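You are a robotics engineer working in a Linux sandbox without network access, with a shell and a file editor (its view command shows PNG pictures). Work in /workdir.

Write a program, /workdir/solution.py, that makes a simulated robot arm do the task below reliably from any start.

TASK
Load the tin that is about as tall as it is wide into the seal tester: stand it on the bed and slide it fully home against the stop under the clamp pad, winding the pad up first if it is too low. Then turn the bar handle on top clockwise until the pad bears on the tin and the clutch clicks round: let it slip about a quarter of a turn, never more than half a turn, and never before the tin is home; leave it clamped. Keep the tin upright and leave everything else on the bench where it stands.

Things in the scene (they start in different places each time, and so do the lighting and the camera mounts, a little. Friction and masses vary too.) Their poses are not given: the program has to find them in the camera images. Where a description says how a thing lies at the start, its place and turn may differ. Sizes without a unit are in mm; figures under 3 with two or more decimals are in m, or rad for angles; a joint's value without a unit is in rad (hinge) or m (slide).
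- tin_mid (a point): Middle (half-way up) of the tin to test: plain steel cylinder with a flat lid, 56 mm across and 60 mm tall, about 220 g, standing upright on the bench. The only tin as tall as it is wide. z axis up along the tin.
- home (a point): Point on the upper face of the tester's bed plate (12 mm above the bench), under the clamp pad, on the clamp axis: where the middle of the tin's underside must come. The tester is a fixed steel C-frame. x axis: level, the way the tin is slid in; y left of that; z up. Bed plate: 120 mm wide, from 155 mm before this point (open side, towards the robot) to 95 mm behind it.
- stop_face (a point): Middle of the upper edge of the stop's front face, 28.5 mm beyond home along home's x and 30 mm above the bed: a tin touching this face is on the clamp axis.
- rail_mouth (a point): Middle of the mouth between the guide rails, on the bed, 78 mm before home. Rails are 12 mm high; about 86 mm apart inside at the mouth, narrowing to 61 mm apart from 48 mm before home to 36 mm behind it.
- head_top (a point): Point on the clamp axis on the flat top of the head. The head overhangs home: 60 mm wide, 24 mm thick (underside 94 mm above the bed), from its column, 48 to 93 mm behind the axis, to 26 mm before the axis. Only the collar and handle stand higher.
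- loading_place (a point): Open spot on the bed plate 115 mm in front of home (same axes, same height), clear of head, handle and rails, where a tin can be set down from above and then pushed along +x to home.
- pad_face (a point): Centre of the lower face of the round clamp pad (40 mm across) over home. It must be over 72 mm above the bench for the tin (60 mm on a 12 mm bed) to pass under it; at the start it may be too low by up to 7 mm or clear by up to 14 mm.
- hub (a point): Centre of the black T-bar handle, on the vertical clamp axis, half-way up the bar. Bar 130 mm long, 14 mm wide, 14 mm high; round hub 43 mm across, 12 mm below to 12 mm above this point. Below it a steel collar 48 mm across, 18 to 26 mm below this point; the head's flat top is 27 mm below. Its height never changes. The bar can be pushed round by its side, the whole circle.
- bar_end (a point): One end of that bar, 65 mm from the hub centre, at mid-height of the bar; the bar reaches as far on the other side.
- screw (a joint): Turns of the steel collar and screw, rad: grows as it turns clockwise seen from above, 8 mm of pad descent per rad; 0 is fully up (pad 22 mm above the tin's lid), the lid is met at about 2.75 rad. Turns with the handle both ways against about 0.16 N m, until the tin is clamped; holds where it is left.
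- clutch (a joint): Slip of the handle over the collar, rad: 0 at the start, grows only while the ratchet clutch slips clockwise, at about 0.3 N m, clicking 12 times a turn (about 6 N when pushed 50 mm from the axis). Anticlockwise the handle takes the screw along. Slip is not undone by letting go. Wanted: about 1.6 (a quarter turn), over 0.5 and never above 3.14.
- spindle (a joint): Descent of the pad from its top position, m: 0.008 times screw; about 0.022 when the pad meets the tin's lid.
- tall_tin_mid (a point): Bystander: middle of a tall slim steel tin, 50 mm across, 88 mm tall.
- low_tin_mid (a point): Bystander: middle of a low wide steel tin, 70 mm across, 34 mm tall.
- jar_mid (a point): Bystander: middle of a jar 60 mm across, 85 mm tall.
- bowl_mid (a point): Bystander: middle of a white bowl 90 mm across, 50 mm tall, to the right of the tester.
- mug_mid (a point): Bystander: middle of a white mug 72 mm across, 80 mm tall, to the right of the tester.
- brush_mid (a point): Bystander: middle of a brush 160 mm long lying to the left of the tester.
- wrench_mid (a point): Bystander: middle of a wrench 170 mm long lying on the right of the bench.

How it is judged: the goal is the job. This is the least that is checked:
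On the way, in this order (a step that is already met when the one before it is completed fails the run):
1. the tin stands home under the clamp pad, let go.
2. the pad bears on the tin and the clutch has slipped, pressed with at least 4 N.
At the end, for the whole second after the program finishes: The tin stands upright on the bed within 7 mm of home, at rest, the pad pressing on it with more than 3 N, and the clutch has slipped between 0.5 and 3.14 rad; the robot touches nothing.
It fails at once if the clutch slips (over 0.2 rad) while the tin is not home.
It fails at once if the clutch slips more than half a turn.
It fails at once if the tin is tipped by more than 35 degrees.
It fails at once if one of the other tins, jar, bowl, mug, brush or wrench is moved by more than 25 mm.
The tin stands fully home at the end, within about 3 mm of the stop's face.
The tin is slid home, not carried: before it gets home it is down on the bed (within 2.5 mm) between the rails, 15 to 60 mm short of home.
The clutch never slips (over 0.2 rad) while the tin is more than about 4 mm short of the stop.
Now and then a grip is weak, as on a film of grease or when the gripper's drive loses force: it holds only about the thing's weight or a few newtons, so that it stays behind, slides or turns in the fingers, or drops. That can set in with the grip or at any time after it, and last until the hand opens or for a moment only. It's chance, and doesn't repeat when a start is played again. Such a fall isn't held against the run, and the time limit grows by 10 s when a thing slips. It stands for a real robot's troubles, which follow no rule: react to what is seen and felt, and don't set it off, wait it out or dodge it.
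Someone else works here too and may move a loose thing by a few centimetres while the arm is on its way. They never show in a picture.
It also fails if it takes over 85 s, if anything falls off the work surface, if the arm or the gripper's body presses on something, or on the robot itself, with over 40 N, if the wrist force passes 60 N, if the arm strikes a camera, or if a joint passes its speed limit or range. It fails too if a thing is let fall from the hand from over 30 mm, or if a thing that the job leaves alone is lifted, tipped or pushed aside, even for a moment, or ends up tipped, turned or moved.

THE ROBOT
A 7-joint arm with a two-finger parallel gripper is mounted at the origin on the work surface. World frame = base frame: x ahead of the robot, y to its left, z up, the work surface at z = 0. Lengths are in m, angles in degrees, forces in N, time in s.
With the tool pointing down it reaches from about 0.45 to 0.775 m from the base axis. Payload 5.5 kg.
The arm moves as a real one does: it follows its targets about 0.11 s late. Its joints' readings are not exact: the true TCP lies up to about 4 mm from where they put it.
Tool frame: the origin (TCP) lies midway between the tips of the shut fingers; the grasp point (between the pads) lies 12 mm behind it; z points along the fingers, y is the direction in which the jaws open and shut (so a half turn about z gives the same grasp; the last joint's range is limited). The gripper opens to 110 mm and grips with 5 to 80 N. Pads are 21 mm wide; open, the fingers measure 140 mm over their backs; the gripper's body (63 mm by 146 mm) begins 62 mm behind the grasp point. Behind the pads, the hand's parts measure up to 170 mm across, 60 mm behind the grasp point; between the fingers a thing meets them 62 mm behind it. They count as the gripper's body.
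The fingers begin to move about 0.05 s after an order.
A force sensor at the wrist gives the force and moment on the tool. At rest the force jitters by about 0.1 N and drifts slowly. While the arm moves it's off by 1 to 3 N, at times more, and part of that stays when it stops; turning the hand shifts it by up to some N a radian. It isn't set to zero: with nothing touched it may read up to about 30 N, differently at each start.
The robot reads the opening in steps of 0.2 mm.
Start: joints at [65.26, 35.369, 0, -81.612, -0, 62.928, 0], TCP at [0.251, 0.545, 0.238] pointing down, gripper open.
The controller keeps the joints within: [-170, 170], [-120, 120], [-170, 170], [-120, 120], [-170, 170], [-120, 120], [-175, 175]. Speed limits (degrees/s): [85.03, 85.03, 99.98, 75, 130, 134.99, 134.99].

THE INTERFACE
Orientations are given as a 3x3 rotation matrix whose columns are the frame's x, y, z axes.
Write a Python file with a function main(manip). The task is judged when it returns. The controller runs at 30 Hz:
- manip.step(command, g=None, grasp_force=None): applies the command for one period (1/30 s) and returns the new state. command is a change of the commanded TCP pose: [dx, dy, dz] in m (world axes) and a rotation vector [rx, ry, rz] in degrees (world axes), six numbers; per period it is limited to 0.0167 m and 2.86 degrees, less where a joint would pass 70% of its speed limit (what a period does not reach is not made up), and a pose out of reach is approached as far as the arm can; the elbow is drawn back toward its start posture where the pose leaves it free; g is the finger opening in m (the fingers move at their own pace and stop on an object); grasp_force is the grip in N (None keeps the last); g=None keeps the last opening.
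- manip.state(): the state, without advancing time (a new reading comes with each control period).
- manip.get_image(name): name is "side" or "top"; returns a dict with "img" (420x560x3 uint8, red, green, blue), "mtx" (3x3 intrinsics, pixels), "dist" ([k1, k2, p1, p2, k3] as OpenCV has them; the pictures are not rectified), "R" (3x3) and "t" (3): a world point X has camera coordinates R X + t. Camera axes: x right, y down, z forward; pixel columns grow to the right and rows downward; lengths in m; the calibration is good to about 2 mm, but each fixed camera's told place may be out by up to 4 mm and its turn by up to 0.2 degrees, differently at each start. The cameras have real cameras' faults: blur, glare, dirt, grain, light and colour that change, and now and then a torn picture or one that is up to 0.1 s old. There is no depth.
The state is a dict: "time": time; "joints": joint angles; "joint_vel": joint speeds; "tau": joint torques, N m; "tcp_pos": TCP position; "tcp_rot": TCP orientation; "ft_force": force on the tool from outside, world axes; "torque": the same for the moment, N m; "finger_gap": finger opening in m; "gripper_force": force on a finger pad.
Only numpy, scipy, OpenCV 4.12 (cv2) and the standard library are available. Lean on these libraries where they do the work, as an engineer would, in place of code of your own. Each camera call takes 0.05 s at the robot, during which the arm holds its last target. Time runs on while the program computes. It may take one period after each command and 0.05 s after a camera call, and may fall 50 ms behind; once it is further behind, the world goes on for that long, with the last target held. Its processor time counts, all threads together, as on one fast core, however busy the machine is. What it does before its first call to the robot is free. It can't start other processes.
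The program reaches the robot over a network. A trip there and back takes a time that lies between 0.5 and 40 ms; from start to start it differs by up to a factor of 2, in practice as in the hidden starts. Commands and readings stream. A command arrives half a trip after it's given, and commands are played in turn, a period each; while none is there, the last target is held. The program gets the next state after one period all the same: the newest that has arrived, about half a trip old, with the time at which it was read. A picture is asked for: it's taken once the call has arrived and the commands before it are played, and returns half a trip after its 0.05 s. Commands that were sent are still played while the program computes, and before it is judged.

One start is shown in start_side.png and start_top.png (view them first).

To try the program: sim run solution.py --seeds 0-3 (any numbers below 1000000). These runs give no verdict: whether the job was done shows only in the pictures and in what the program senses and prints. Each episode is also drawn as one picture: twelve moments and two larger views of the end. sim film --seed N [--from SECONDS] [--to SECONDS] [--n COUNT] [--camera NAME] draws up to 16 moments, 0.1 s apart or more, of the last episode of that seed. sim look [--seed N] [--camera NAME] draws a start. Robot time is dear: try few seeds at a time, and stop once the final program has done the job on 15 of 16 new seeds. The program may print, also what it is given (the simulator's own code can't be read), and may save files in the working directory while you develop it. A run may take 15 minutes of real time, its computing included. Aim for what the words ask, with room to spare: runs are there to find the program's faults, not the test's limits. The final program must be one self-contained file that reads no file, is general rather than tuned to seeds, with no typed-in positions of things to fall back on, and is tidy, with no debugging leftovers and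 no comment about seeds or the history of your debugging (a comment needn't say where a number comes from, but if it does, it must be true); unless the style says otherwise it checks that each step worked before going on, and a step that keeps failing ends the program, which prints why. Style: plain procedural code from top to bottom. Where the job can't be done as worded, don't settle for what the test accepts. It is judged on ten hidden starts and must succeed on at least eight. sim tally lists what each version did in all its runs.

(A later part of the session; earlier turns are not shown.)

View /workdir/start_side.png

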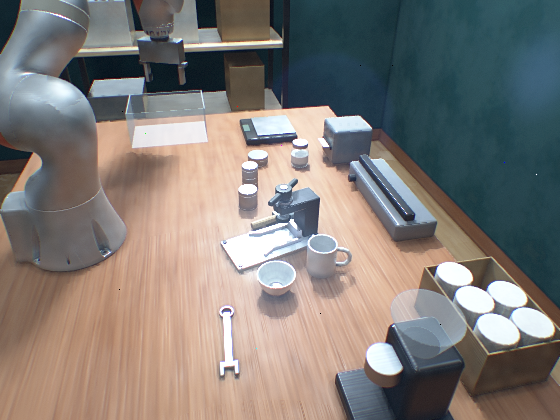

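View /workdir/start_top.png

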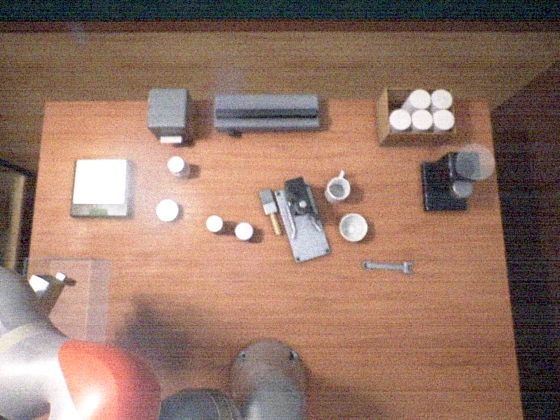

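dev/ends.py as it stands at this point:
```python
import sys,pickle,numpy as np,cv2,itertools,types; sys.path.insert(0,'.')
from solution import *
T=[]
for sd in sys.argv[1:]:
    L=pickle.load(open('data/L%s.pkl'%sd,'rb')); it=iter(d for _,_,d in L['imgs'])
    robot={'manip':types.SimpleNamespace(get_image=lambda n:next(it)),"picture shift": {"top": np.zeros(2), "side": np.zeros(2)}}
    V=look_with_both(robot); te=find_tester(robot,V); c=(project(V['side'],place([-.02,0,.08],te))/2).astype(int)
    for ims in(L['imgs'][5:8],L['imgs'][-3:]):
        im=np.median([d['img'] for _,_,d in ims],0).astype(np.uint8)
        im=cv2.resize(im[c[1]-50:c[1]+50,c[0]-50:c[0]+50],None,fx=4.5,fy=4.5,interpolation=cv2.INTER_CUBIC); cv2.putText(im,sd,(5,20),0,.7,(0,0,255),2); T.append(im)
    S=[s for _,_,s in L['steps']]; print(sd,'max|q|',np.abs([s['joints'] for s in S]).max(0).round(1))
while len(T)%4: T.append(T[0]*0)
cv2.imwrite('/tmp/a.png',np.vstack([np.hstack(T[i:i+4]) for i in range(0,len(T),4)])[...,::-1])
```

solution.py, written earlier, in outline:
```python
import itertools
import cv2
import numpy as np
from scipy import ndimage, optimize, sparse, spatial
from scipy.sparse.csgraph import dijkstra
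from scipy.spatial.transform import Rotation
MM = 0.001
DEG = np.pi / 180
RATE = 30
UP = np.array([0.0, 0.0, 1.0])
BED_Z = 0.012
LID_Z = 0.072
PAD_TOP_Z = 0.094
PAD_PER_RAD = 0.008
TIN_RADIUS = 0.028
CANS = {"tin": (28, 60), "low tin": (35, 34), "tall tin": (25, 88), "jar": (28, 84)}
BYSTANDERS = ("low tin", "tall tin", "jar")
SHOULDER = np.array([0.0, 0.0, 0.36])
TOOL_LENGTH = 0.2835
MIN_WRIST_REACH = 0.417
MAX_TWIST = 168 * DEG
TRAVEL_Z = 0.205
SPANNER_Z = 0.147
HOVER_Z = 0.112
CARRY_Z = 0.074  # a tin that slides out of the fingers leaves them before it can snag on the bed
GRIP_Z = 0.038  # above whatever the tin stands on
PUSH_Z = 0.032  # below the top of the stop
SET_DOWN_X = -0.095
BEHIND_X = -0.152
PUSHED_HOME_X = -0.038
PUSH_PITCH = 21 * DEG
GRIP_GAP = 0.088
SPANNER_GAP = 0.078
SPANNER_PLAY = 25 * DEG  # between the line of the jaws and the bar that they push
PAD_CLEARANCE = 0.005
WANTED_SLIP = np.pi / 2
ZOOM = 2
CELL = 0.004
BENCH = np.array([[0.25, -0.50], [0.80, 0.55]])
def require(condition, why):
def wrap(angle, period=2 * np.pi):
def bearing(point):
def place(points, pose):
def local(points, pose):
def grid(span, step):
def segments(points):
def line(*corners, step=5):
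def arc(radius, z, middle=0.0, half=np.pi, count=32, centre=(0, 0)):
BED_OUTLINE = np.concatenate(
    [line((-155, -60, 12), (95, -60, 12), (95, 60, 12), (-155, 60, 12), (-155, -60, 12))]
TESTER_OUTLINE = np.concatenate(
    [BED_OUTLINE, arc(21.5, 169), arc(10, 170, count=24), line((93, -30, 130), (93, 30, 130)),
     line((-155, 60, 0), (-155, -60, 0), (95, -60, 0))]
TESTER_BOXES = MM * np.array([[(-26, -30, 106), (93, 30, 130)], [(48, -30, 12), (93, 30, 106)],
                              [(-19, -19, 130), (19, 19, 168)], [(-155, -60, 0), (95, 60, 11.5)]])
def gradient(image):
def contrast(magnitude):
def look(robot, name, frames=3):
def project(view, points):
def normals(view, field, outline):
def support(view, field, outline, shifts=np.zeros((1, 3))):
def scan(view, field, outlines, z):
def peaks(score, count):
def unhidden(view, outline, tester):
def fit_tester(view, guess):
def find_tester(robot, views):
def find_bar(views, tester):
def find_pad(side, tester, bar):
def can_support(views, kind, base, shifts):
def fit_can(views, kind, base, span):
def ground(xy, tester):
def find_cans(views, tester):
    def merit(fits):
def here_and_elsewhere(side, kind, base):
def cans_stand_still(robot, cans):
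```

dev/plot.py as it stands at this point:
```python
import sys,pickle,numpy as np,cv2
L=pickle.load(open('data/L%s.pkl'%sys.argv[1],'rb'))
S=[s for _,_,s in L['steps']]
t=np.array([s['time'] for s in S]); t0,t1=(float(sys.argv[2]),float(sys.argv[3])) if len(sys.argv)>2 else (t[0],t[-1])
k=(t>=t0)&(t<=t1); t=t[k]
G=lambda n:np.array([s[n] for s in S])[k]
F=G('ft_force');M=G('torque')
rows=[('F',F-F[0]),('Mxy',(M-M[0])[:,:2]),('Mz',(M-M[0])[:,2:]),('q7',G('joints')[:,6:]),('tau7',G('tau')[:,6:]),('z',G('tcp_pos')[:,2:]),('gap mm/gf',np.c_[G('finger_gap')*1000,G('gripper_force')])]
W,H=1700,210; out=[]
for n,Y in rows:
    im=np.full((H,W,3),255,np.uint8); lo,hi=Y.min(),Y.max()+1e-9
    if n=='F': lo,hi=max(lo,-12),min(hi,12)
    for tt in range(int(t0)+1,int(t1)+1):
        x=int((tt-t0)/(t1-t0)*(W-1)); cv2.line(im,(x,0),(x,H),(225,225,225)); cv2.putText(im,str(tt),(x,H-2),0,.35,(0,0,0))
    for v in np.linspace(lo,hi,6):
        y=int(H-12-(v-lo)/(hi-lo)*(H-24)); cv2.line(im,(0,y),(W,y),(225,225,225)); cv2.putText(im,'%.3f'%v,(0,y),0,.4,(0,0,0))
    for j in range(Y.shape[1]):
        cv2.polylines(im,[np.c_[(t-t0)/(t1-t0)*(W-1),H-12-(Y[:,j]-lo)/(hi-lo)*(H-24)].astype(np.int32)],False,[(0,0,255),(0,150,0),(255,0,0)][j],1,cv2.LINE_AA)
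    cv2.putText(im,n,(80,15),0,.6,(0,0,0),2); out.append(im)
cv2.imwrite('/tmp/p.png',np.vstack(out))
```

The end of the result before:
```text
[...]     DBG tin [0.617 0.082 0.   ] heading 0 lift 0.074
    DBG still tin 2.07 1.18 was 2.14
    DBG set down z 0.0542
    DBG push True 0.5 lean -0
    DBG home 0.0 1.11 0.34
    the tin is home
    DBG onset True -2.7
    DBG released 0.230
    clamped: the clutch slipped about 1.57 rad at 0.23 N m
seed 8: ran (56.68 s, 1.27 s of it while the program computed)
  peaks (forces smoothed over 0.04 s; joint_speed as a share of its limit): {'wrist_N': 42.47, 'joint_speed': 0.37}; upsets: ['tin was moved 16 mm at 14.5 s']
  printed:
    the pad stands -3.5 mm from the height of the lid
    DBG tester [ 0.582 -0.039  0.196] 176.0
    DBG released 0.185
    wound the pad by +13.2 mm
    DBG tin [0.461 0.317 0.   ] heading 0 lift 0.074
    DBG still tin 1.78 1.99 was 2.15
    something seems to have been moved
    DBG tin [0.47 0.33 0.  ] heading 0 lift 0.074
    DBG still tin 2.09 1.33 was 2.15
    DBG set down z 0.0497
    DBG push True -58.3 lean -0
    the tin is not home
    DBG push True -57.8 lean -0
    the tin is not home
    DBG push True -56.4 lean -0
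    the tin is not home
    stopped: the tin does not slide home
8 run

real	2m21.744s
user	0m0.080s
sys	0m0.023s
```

```bash
cd /workdir; python3 dev/ends.py 8 5 6 7; python3 dev/plot.py 8 28 42; cp /tmp/p.png /tmp/p8.png; python3 dev/plot.py 5 28 37; cp /tmp/p.png /tmp/p5.png;python3 dev/plot.py 6 51 60; python3 -c "
import cv2,numpy as np
a=cv2.imread('/tmp/p5.png');b=cv2.imread('/tmp/p.png')
cv2.imwrite('/tmp/p.png',np.vstack([a[210:630],a[840:1050],b[210:630],b[840:1050]]))"; sim tally | tail -3
```

View /tmp/a.png

View /tmp/p8.png

View /tmp/p.png

```text
8 max|q| [ 65.3  49.8  27.1 119.   19.   63.4 121.2]
5 max|q| [ 65.3  54.3  16.3 103.4  14.5  66.3 107.4]
6 max|q| [ 65.3  52.3  26.7 117.8  20.7  66.  146.6]
7 max|q| [ 65.3  54.4  15.2 100.5  13.7  68.2 122.6]
version 3, dev/run.py: 1 runs, on seeds 0; peak wrist force 55 N, highest fall 0 mm, largest shift of a thing to be left alone 0 mm
version 4, dev/run.py: 11 runs, on seeds 1-8,11-12,15; peak wrist force 42 N, highest fall 0 mm, largest shift of a thing to be left alone 0 mm
The program as it stands hasn't run.
```

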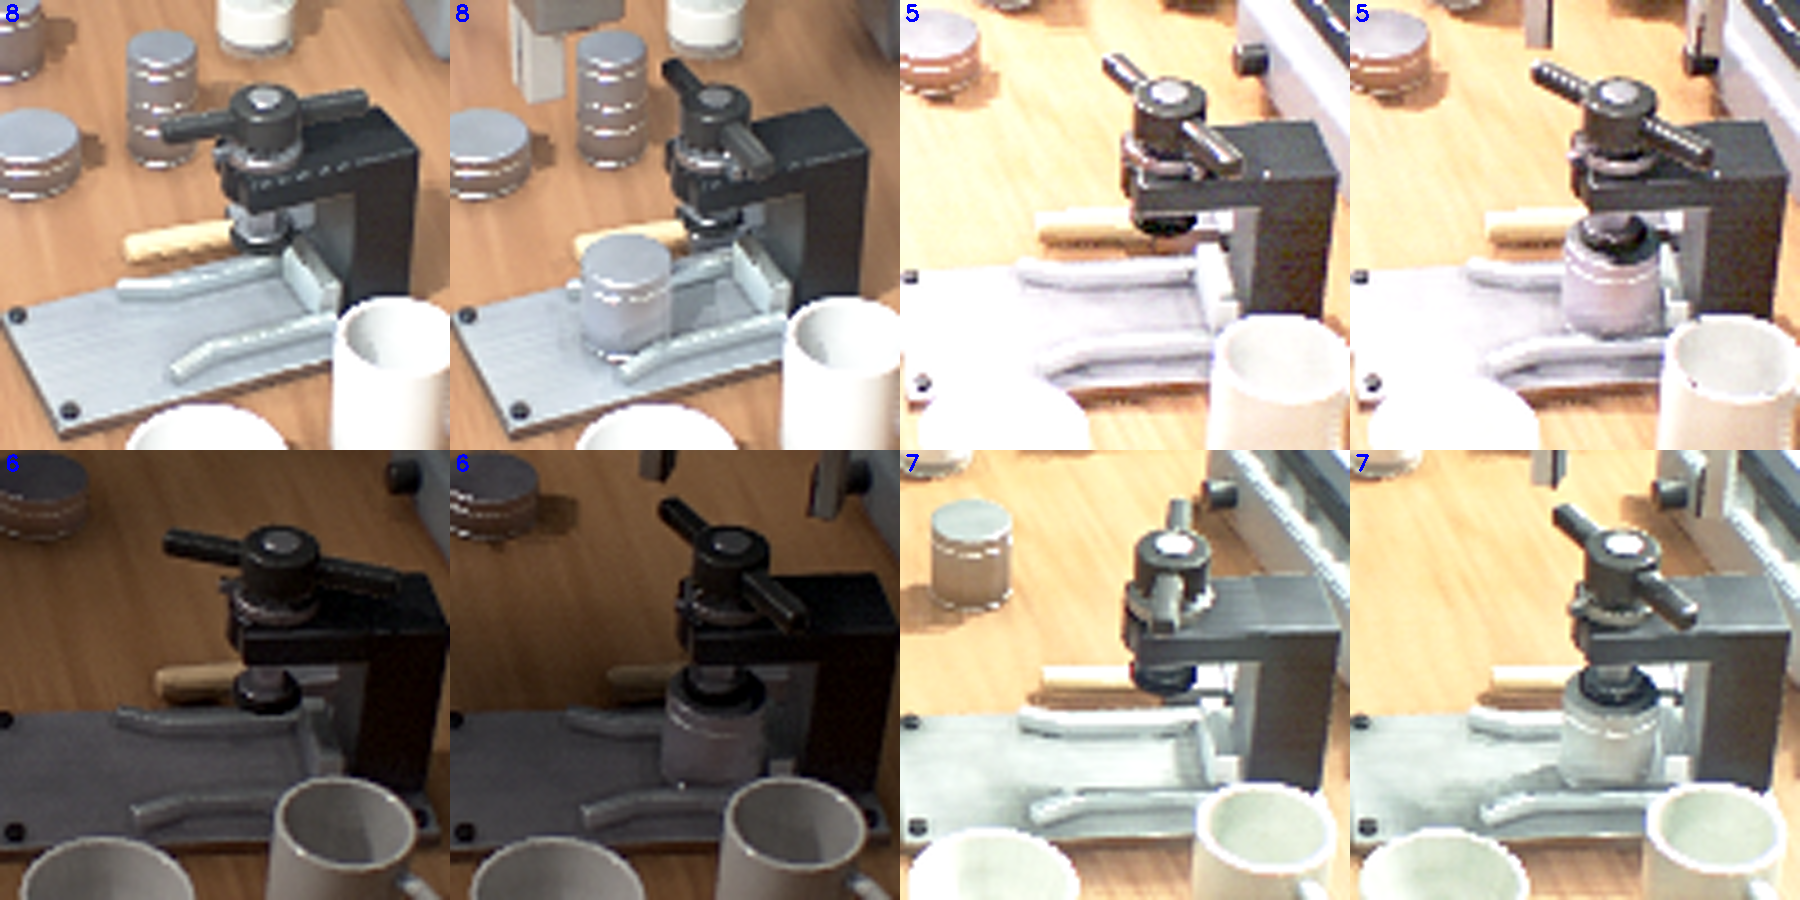

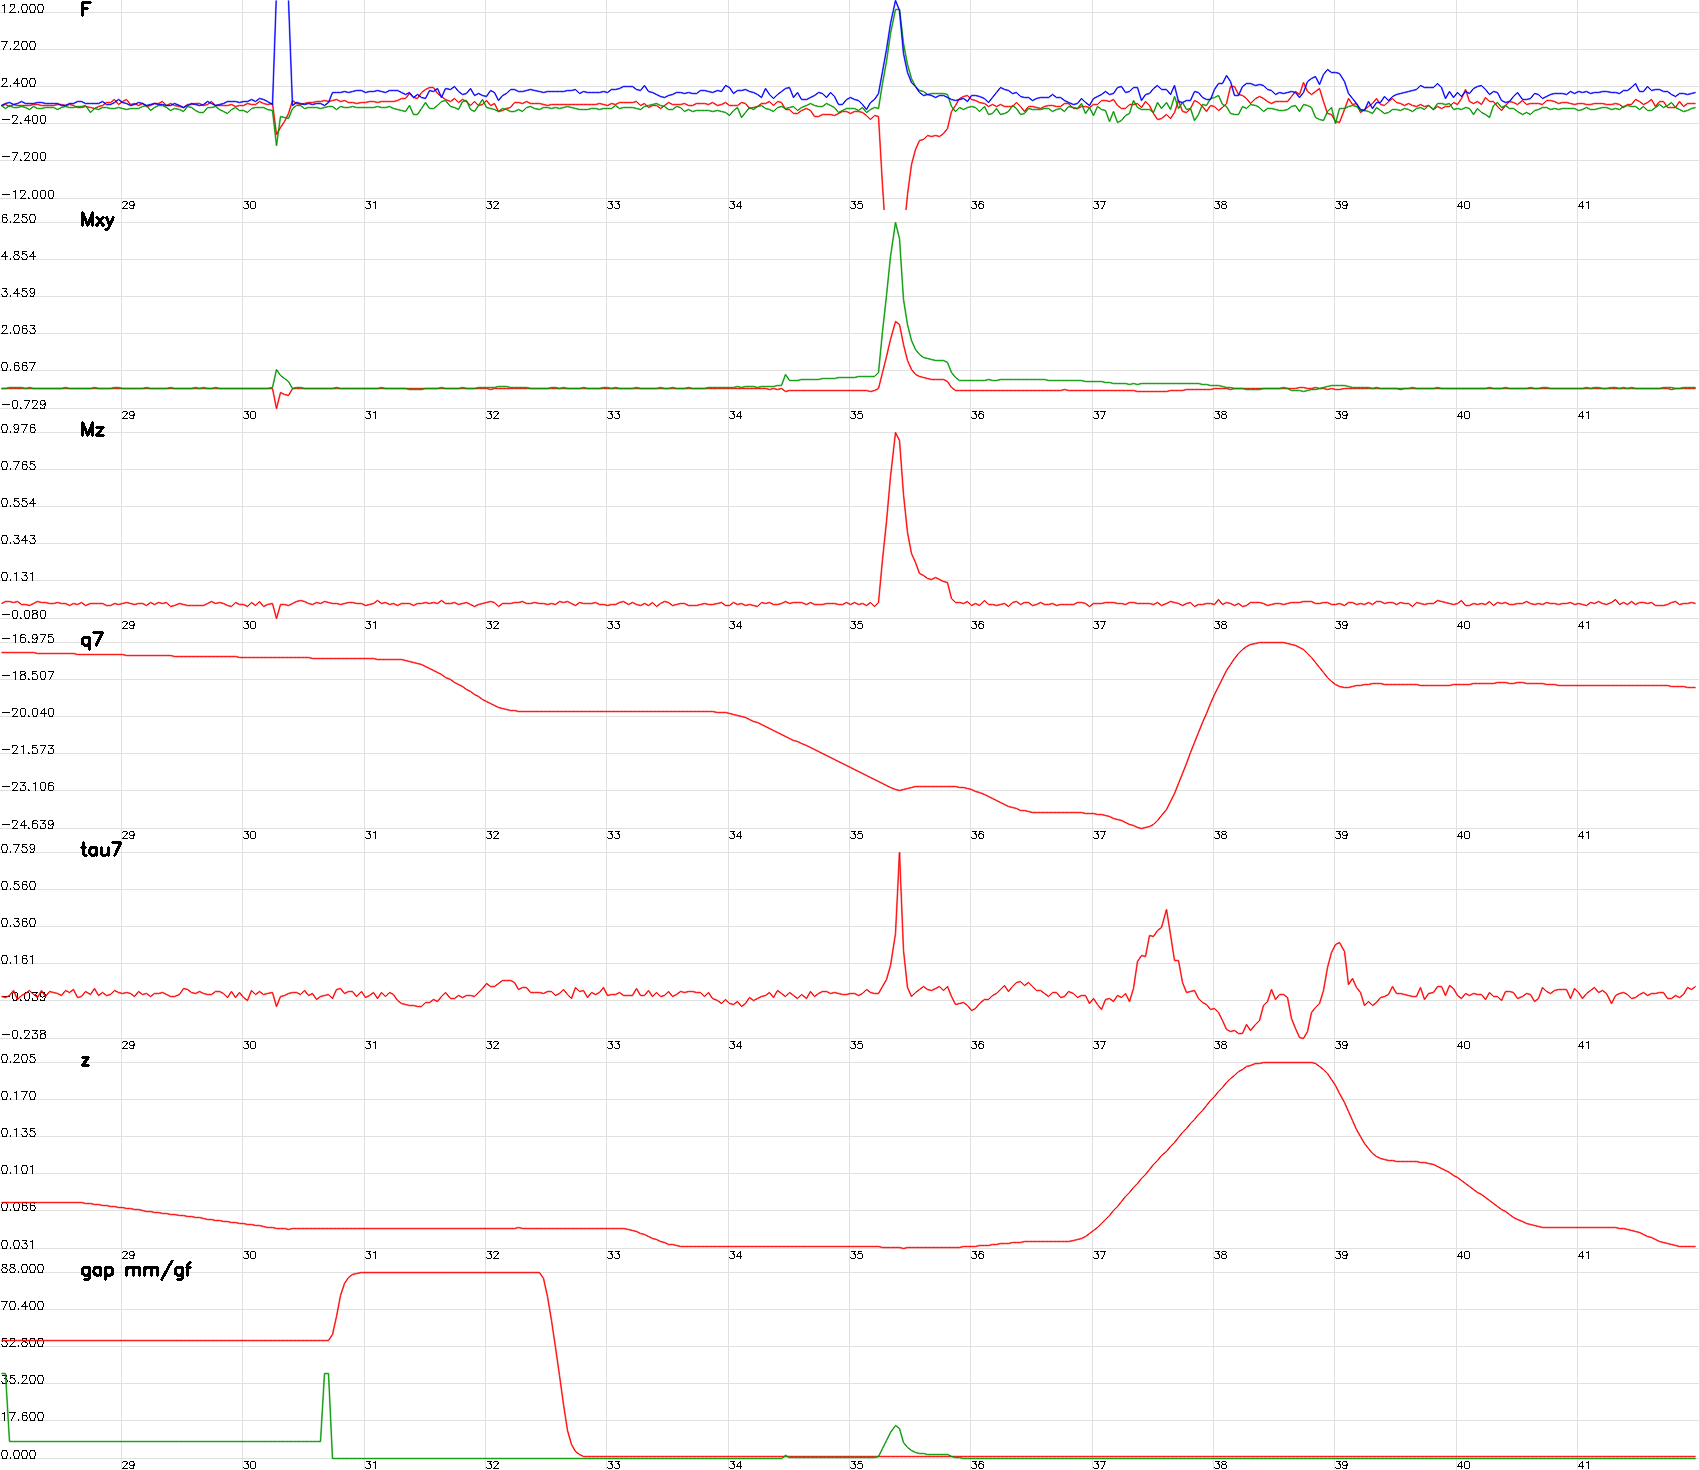

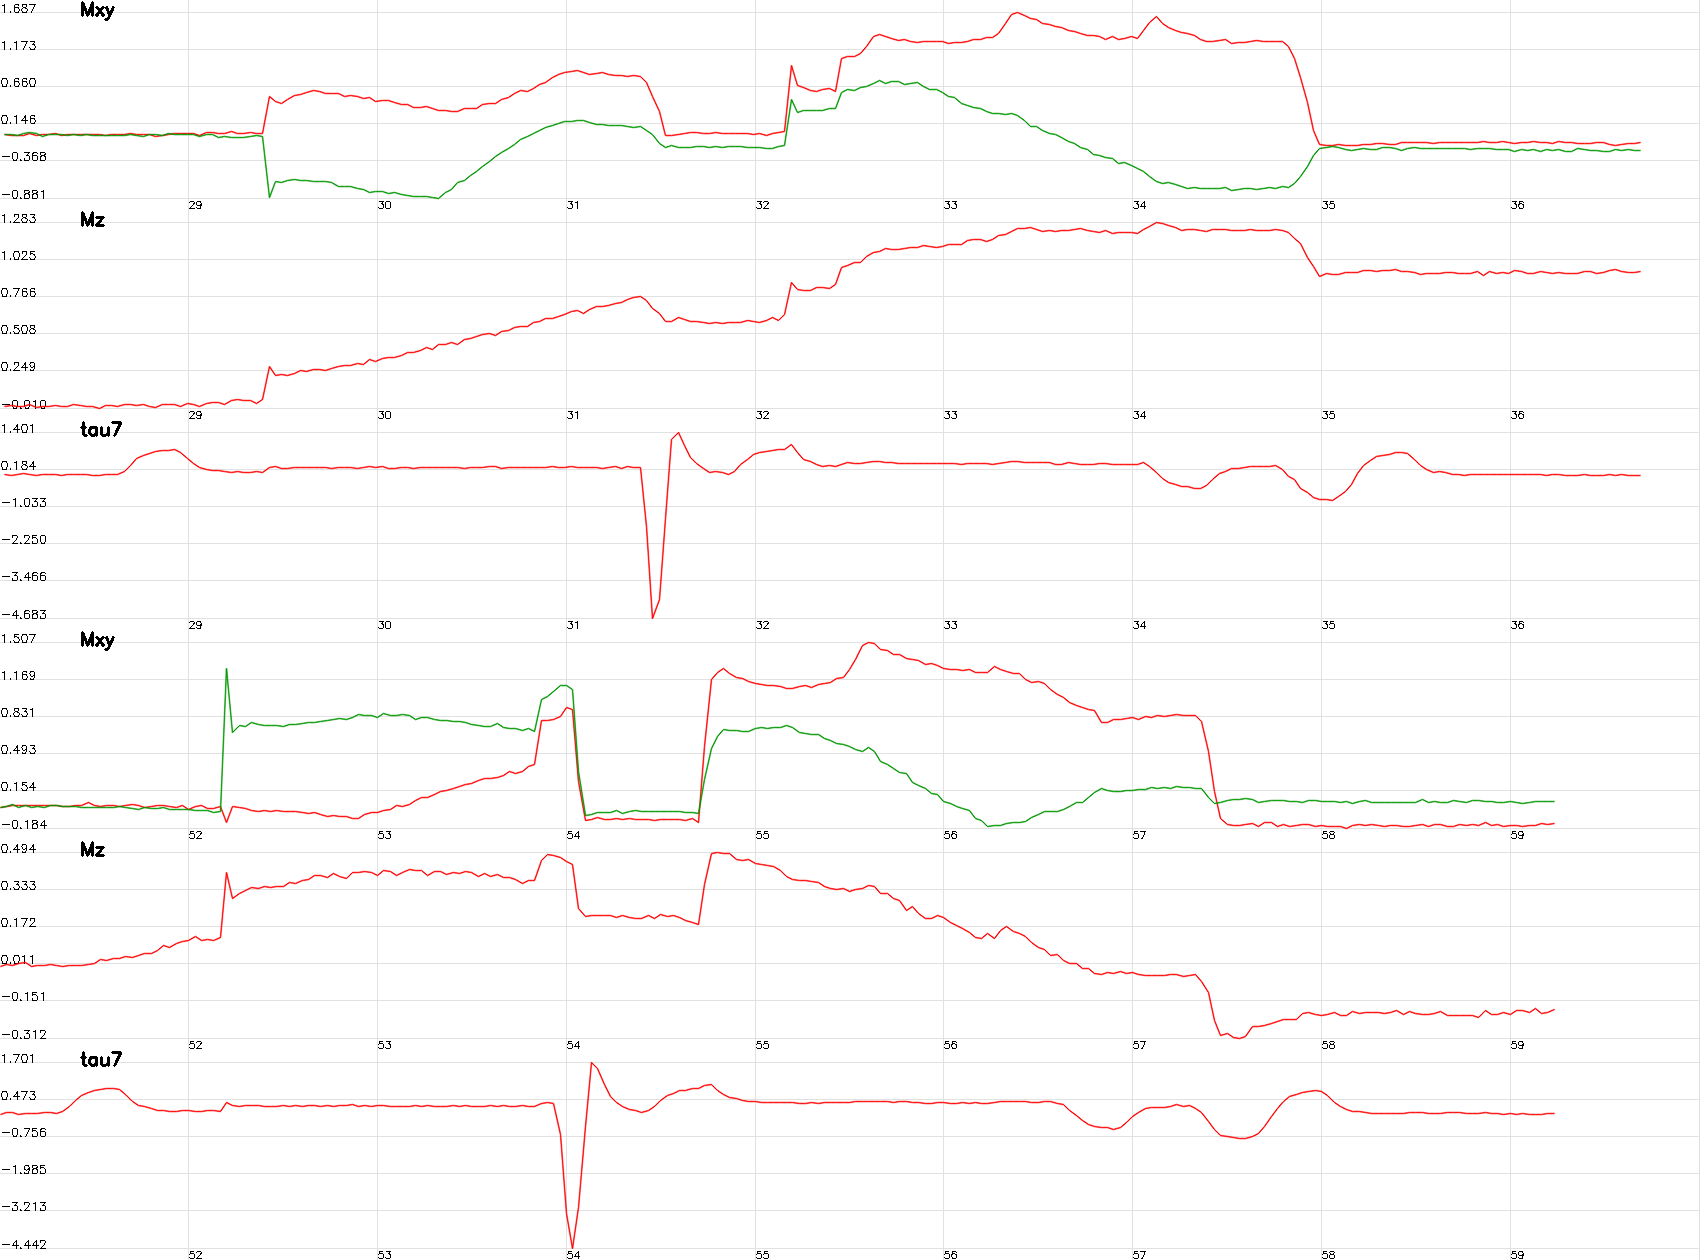

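```bash
cd /workdir; cat > dev/an.py <<'E'
import sys,pickle,numpy as np,cv2; sys.path.insert(0,'.')
from solution import *
np.set_printoptions(precision=3,suppress=True,linewidth=220)
ld=lambda k:[s for _,_,s in pickle.load(open('data/L%s.pkl'%k,'rb'))['steps']]
for k,t,p in((2,13.5,(.616,.151,.03)),(3,3.0,(.622,.164,.03)),(8,14.5,(.461,.317,.03))):
    s=min(ld(k),key=lambda s:abs(s['time']-t)); print(k,s['tcp_pos']-p,np.linalg.norm(s['tcp_pos']-p))
im=np.full((1100,1500,3),255,np.uint8)
for i,k in enumerate((0,1,2,3,4,5,6,7,11,12,15)):
    S=ld(k)[-330:]; y=np.array([s['tau'][6] for s in S])
    for v in(0,.1,.2,.3,.4): cv2.line(im,(0,int(i*100+90-v*200)),(1500,int(i*100+90-v*200)),(220,220,220))
    cv2.polylines(im,[np.c_[np.arange(330)*4.5,i*100+90-np.clip(y,-.05,.45)*200].astype(np.int32)],False,(0,0,255),1,cv2.LINE_AA); cv2.putText(im,str(k),(0,i*100+40),0,.6,(0,0,0))
cv2.imwrite('/tmp/a.png',im)
E
python3 dev/an.py; python3 dev/plot.py 7 4 14; cp /tmp/p.png /tmp/p8.png; python3 dev/plot.py 6 16 24;python3 -c "
import cv2,numpy as np
a=cv2.imread('/tmp/p8.png');b=cv2.imread('/tmp/p.png')
cv2.imwrite('/tmp/p.png',np.vstack([a[:210],a[1050:],b[:210],b[1050:]]))"
```

View /tmp/a.png

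View /tmp/p.png

```text
2 [ 0.003 -0.019  0.167] 0.16818464676738637
3 [-0.119  0.205  0.175] 0.29424427273553394
8 [ 0.004 -0.006  0.153] 0.15355900361369082
```

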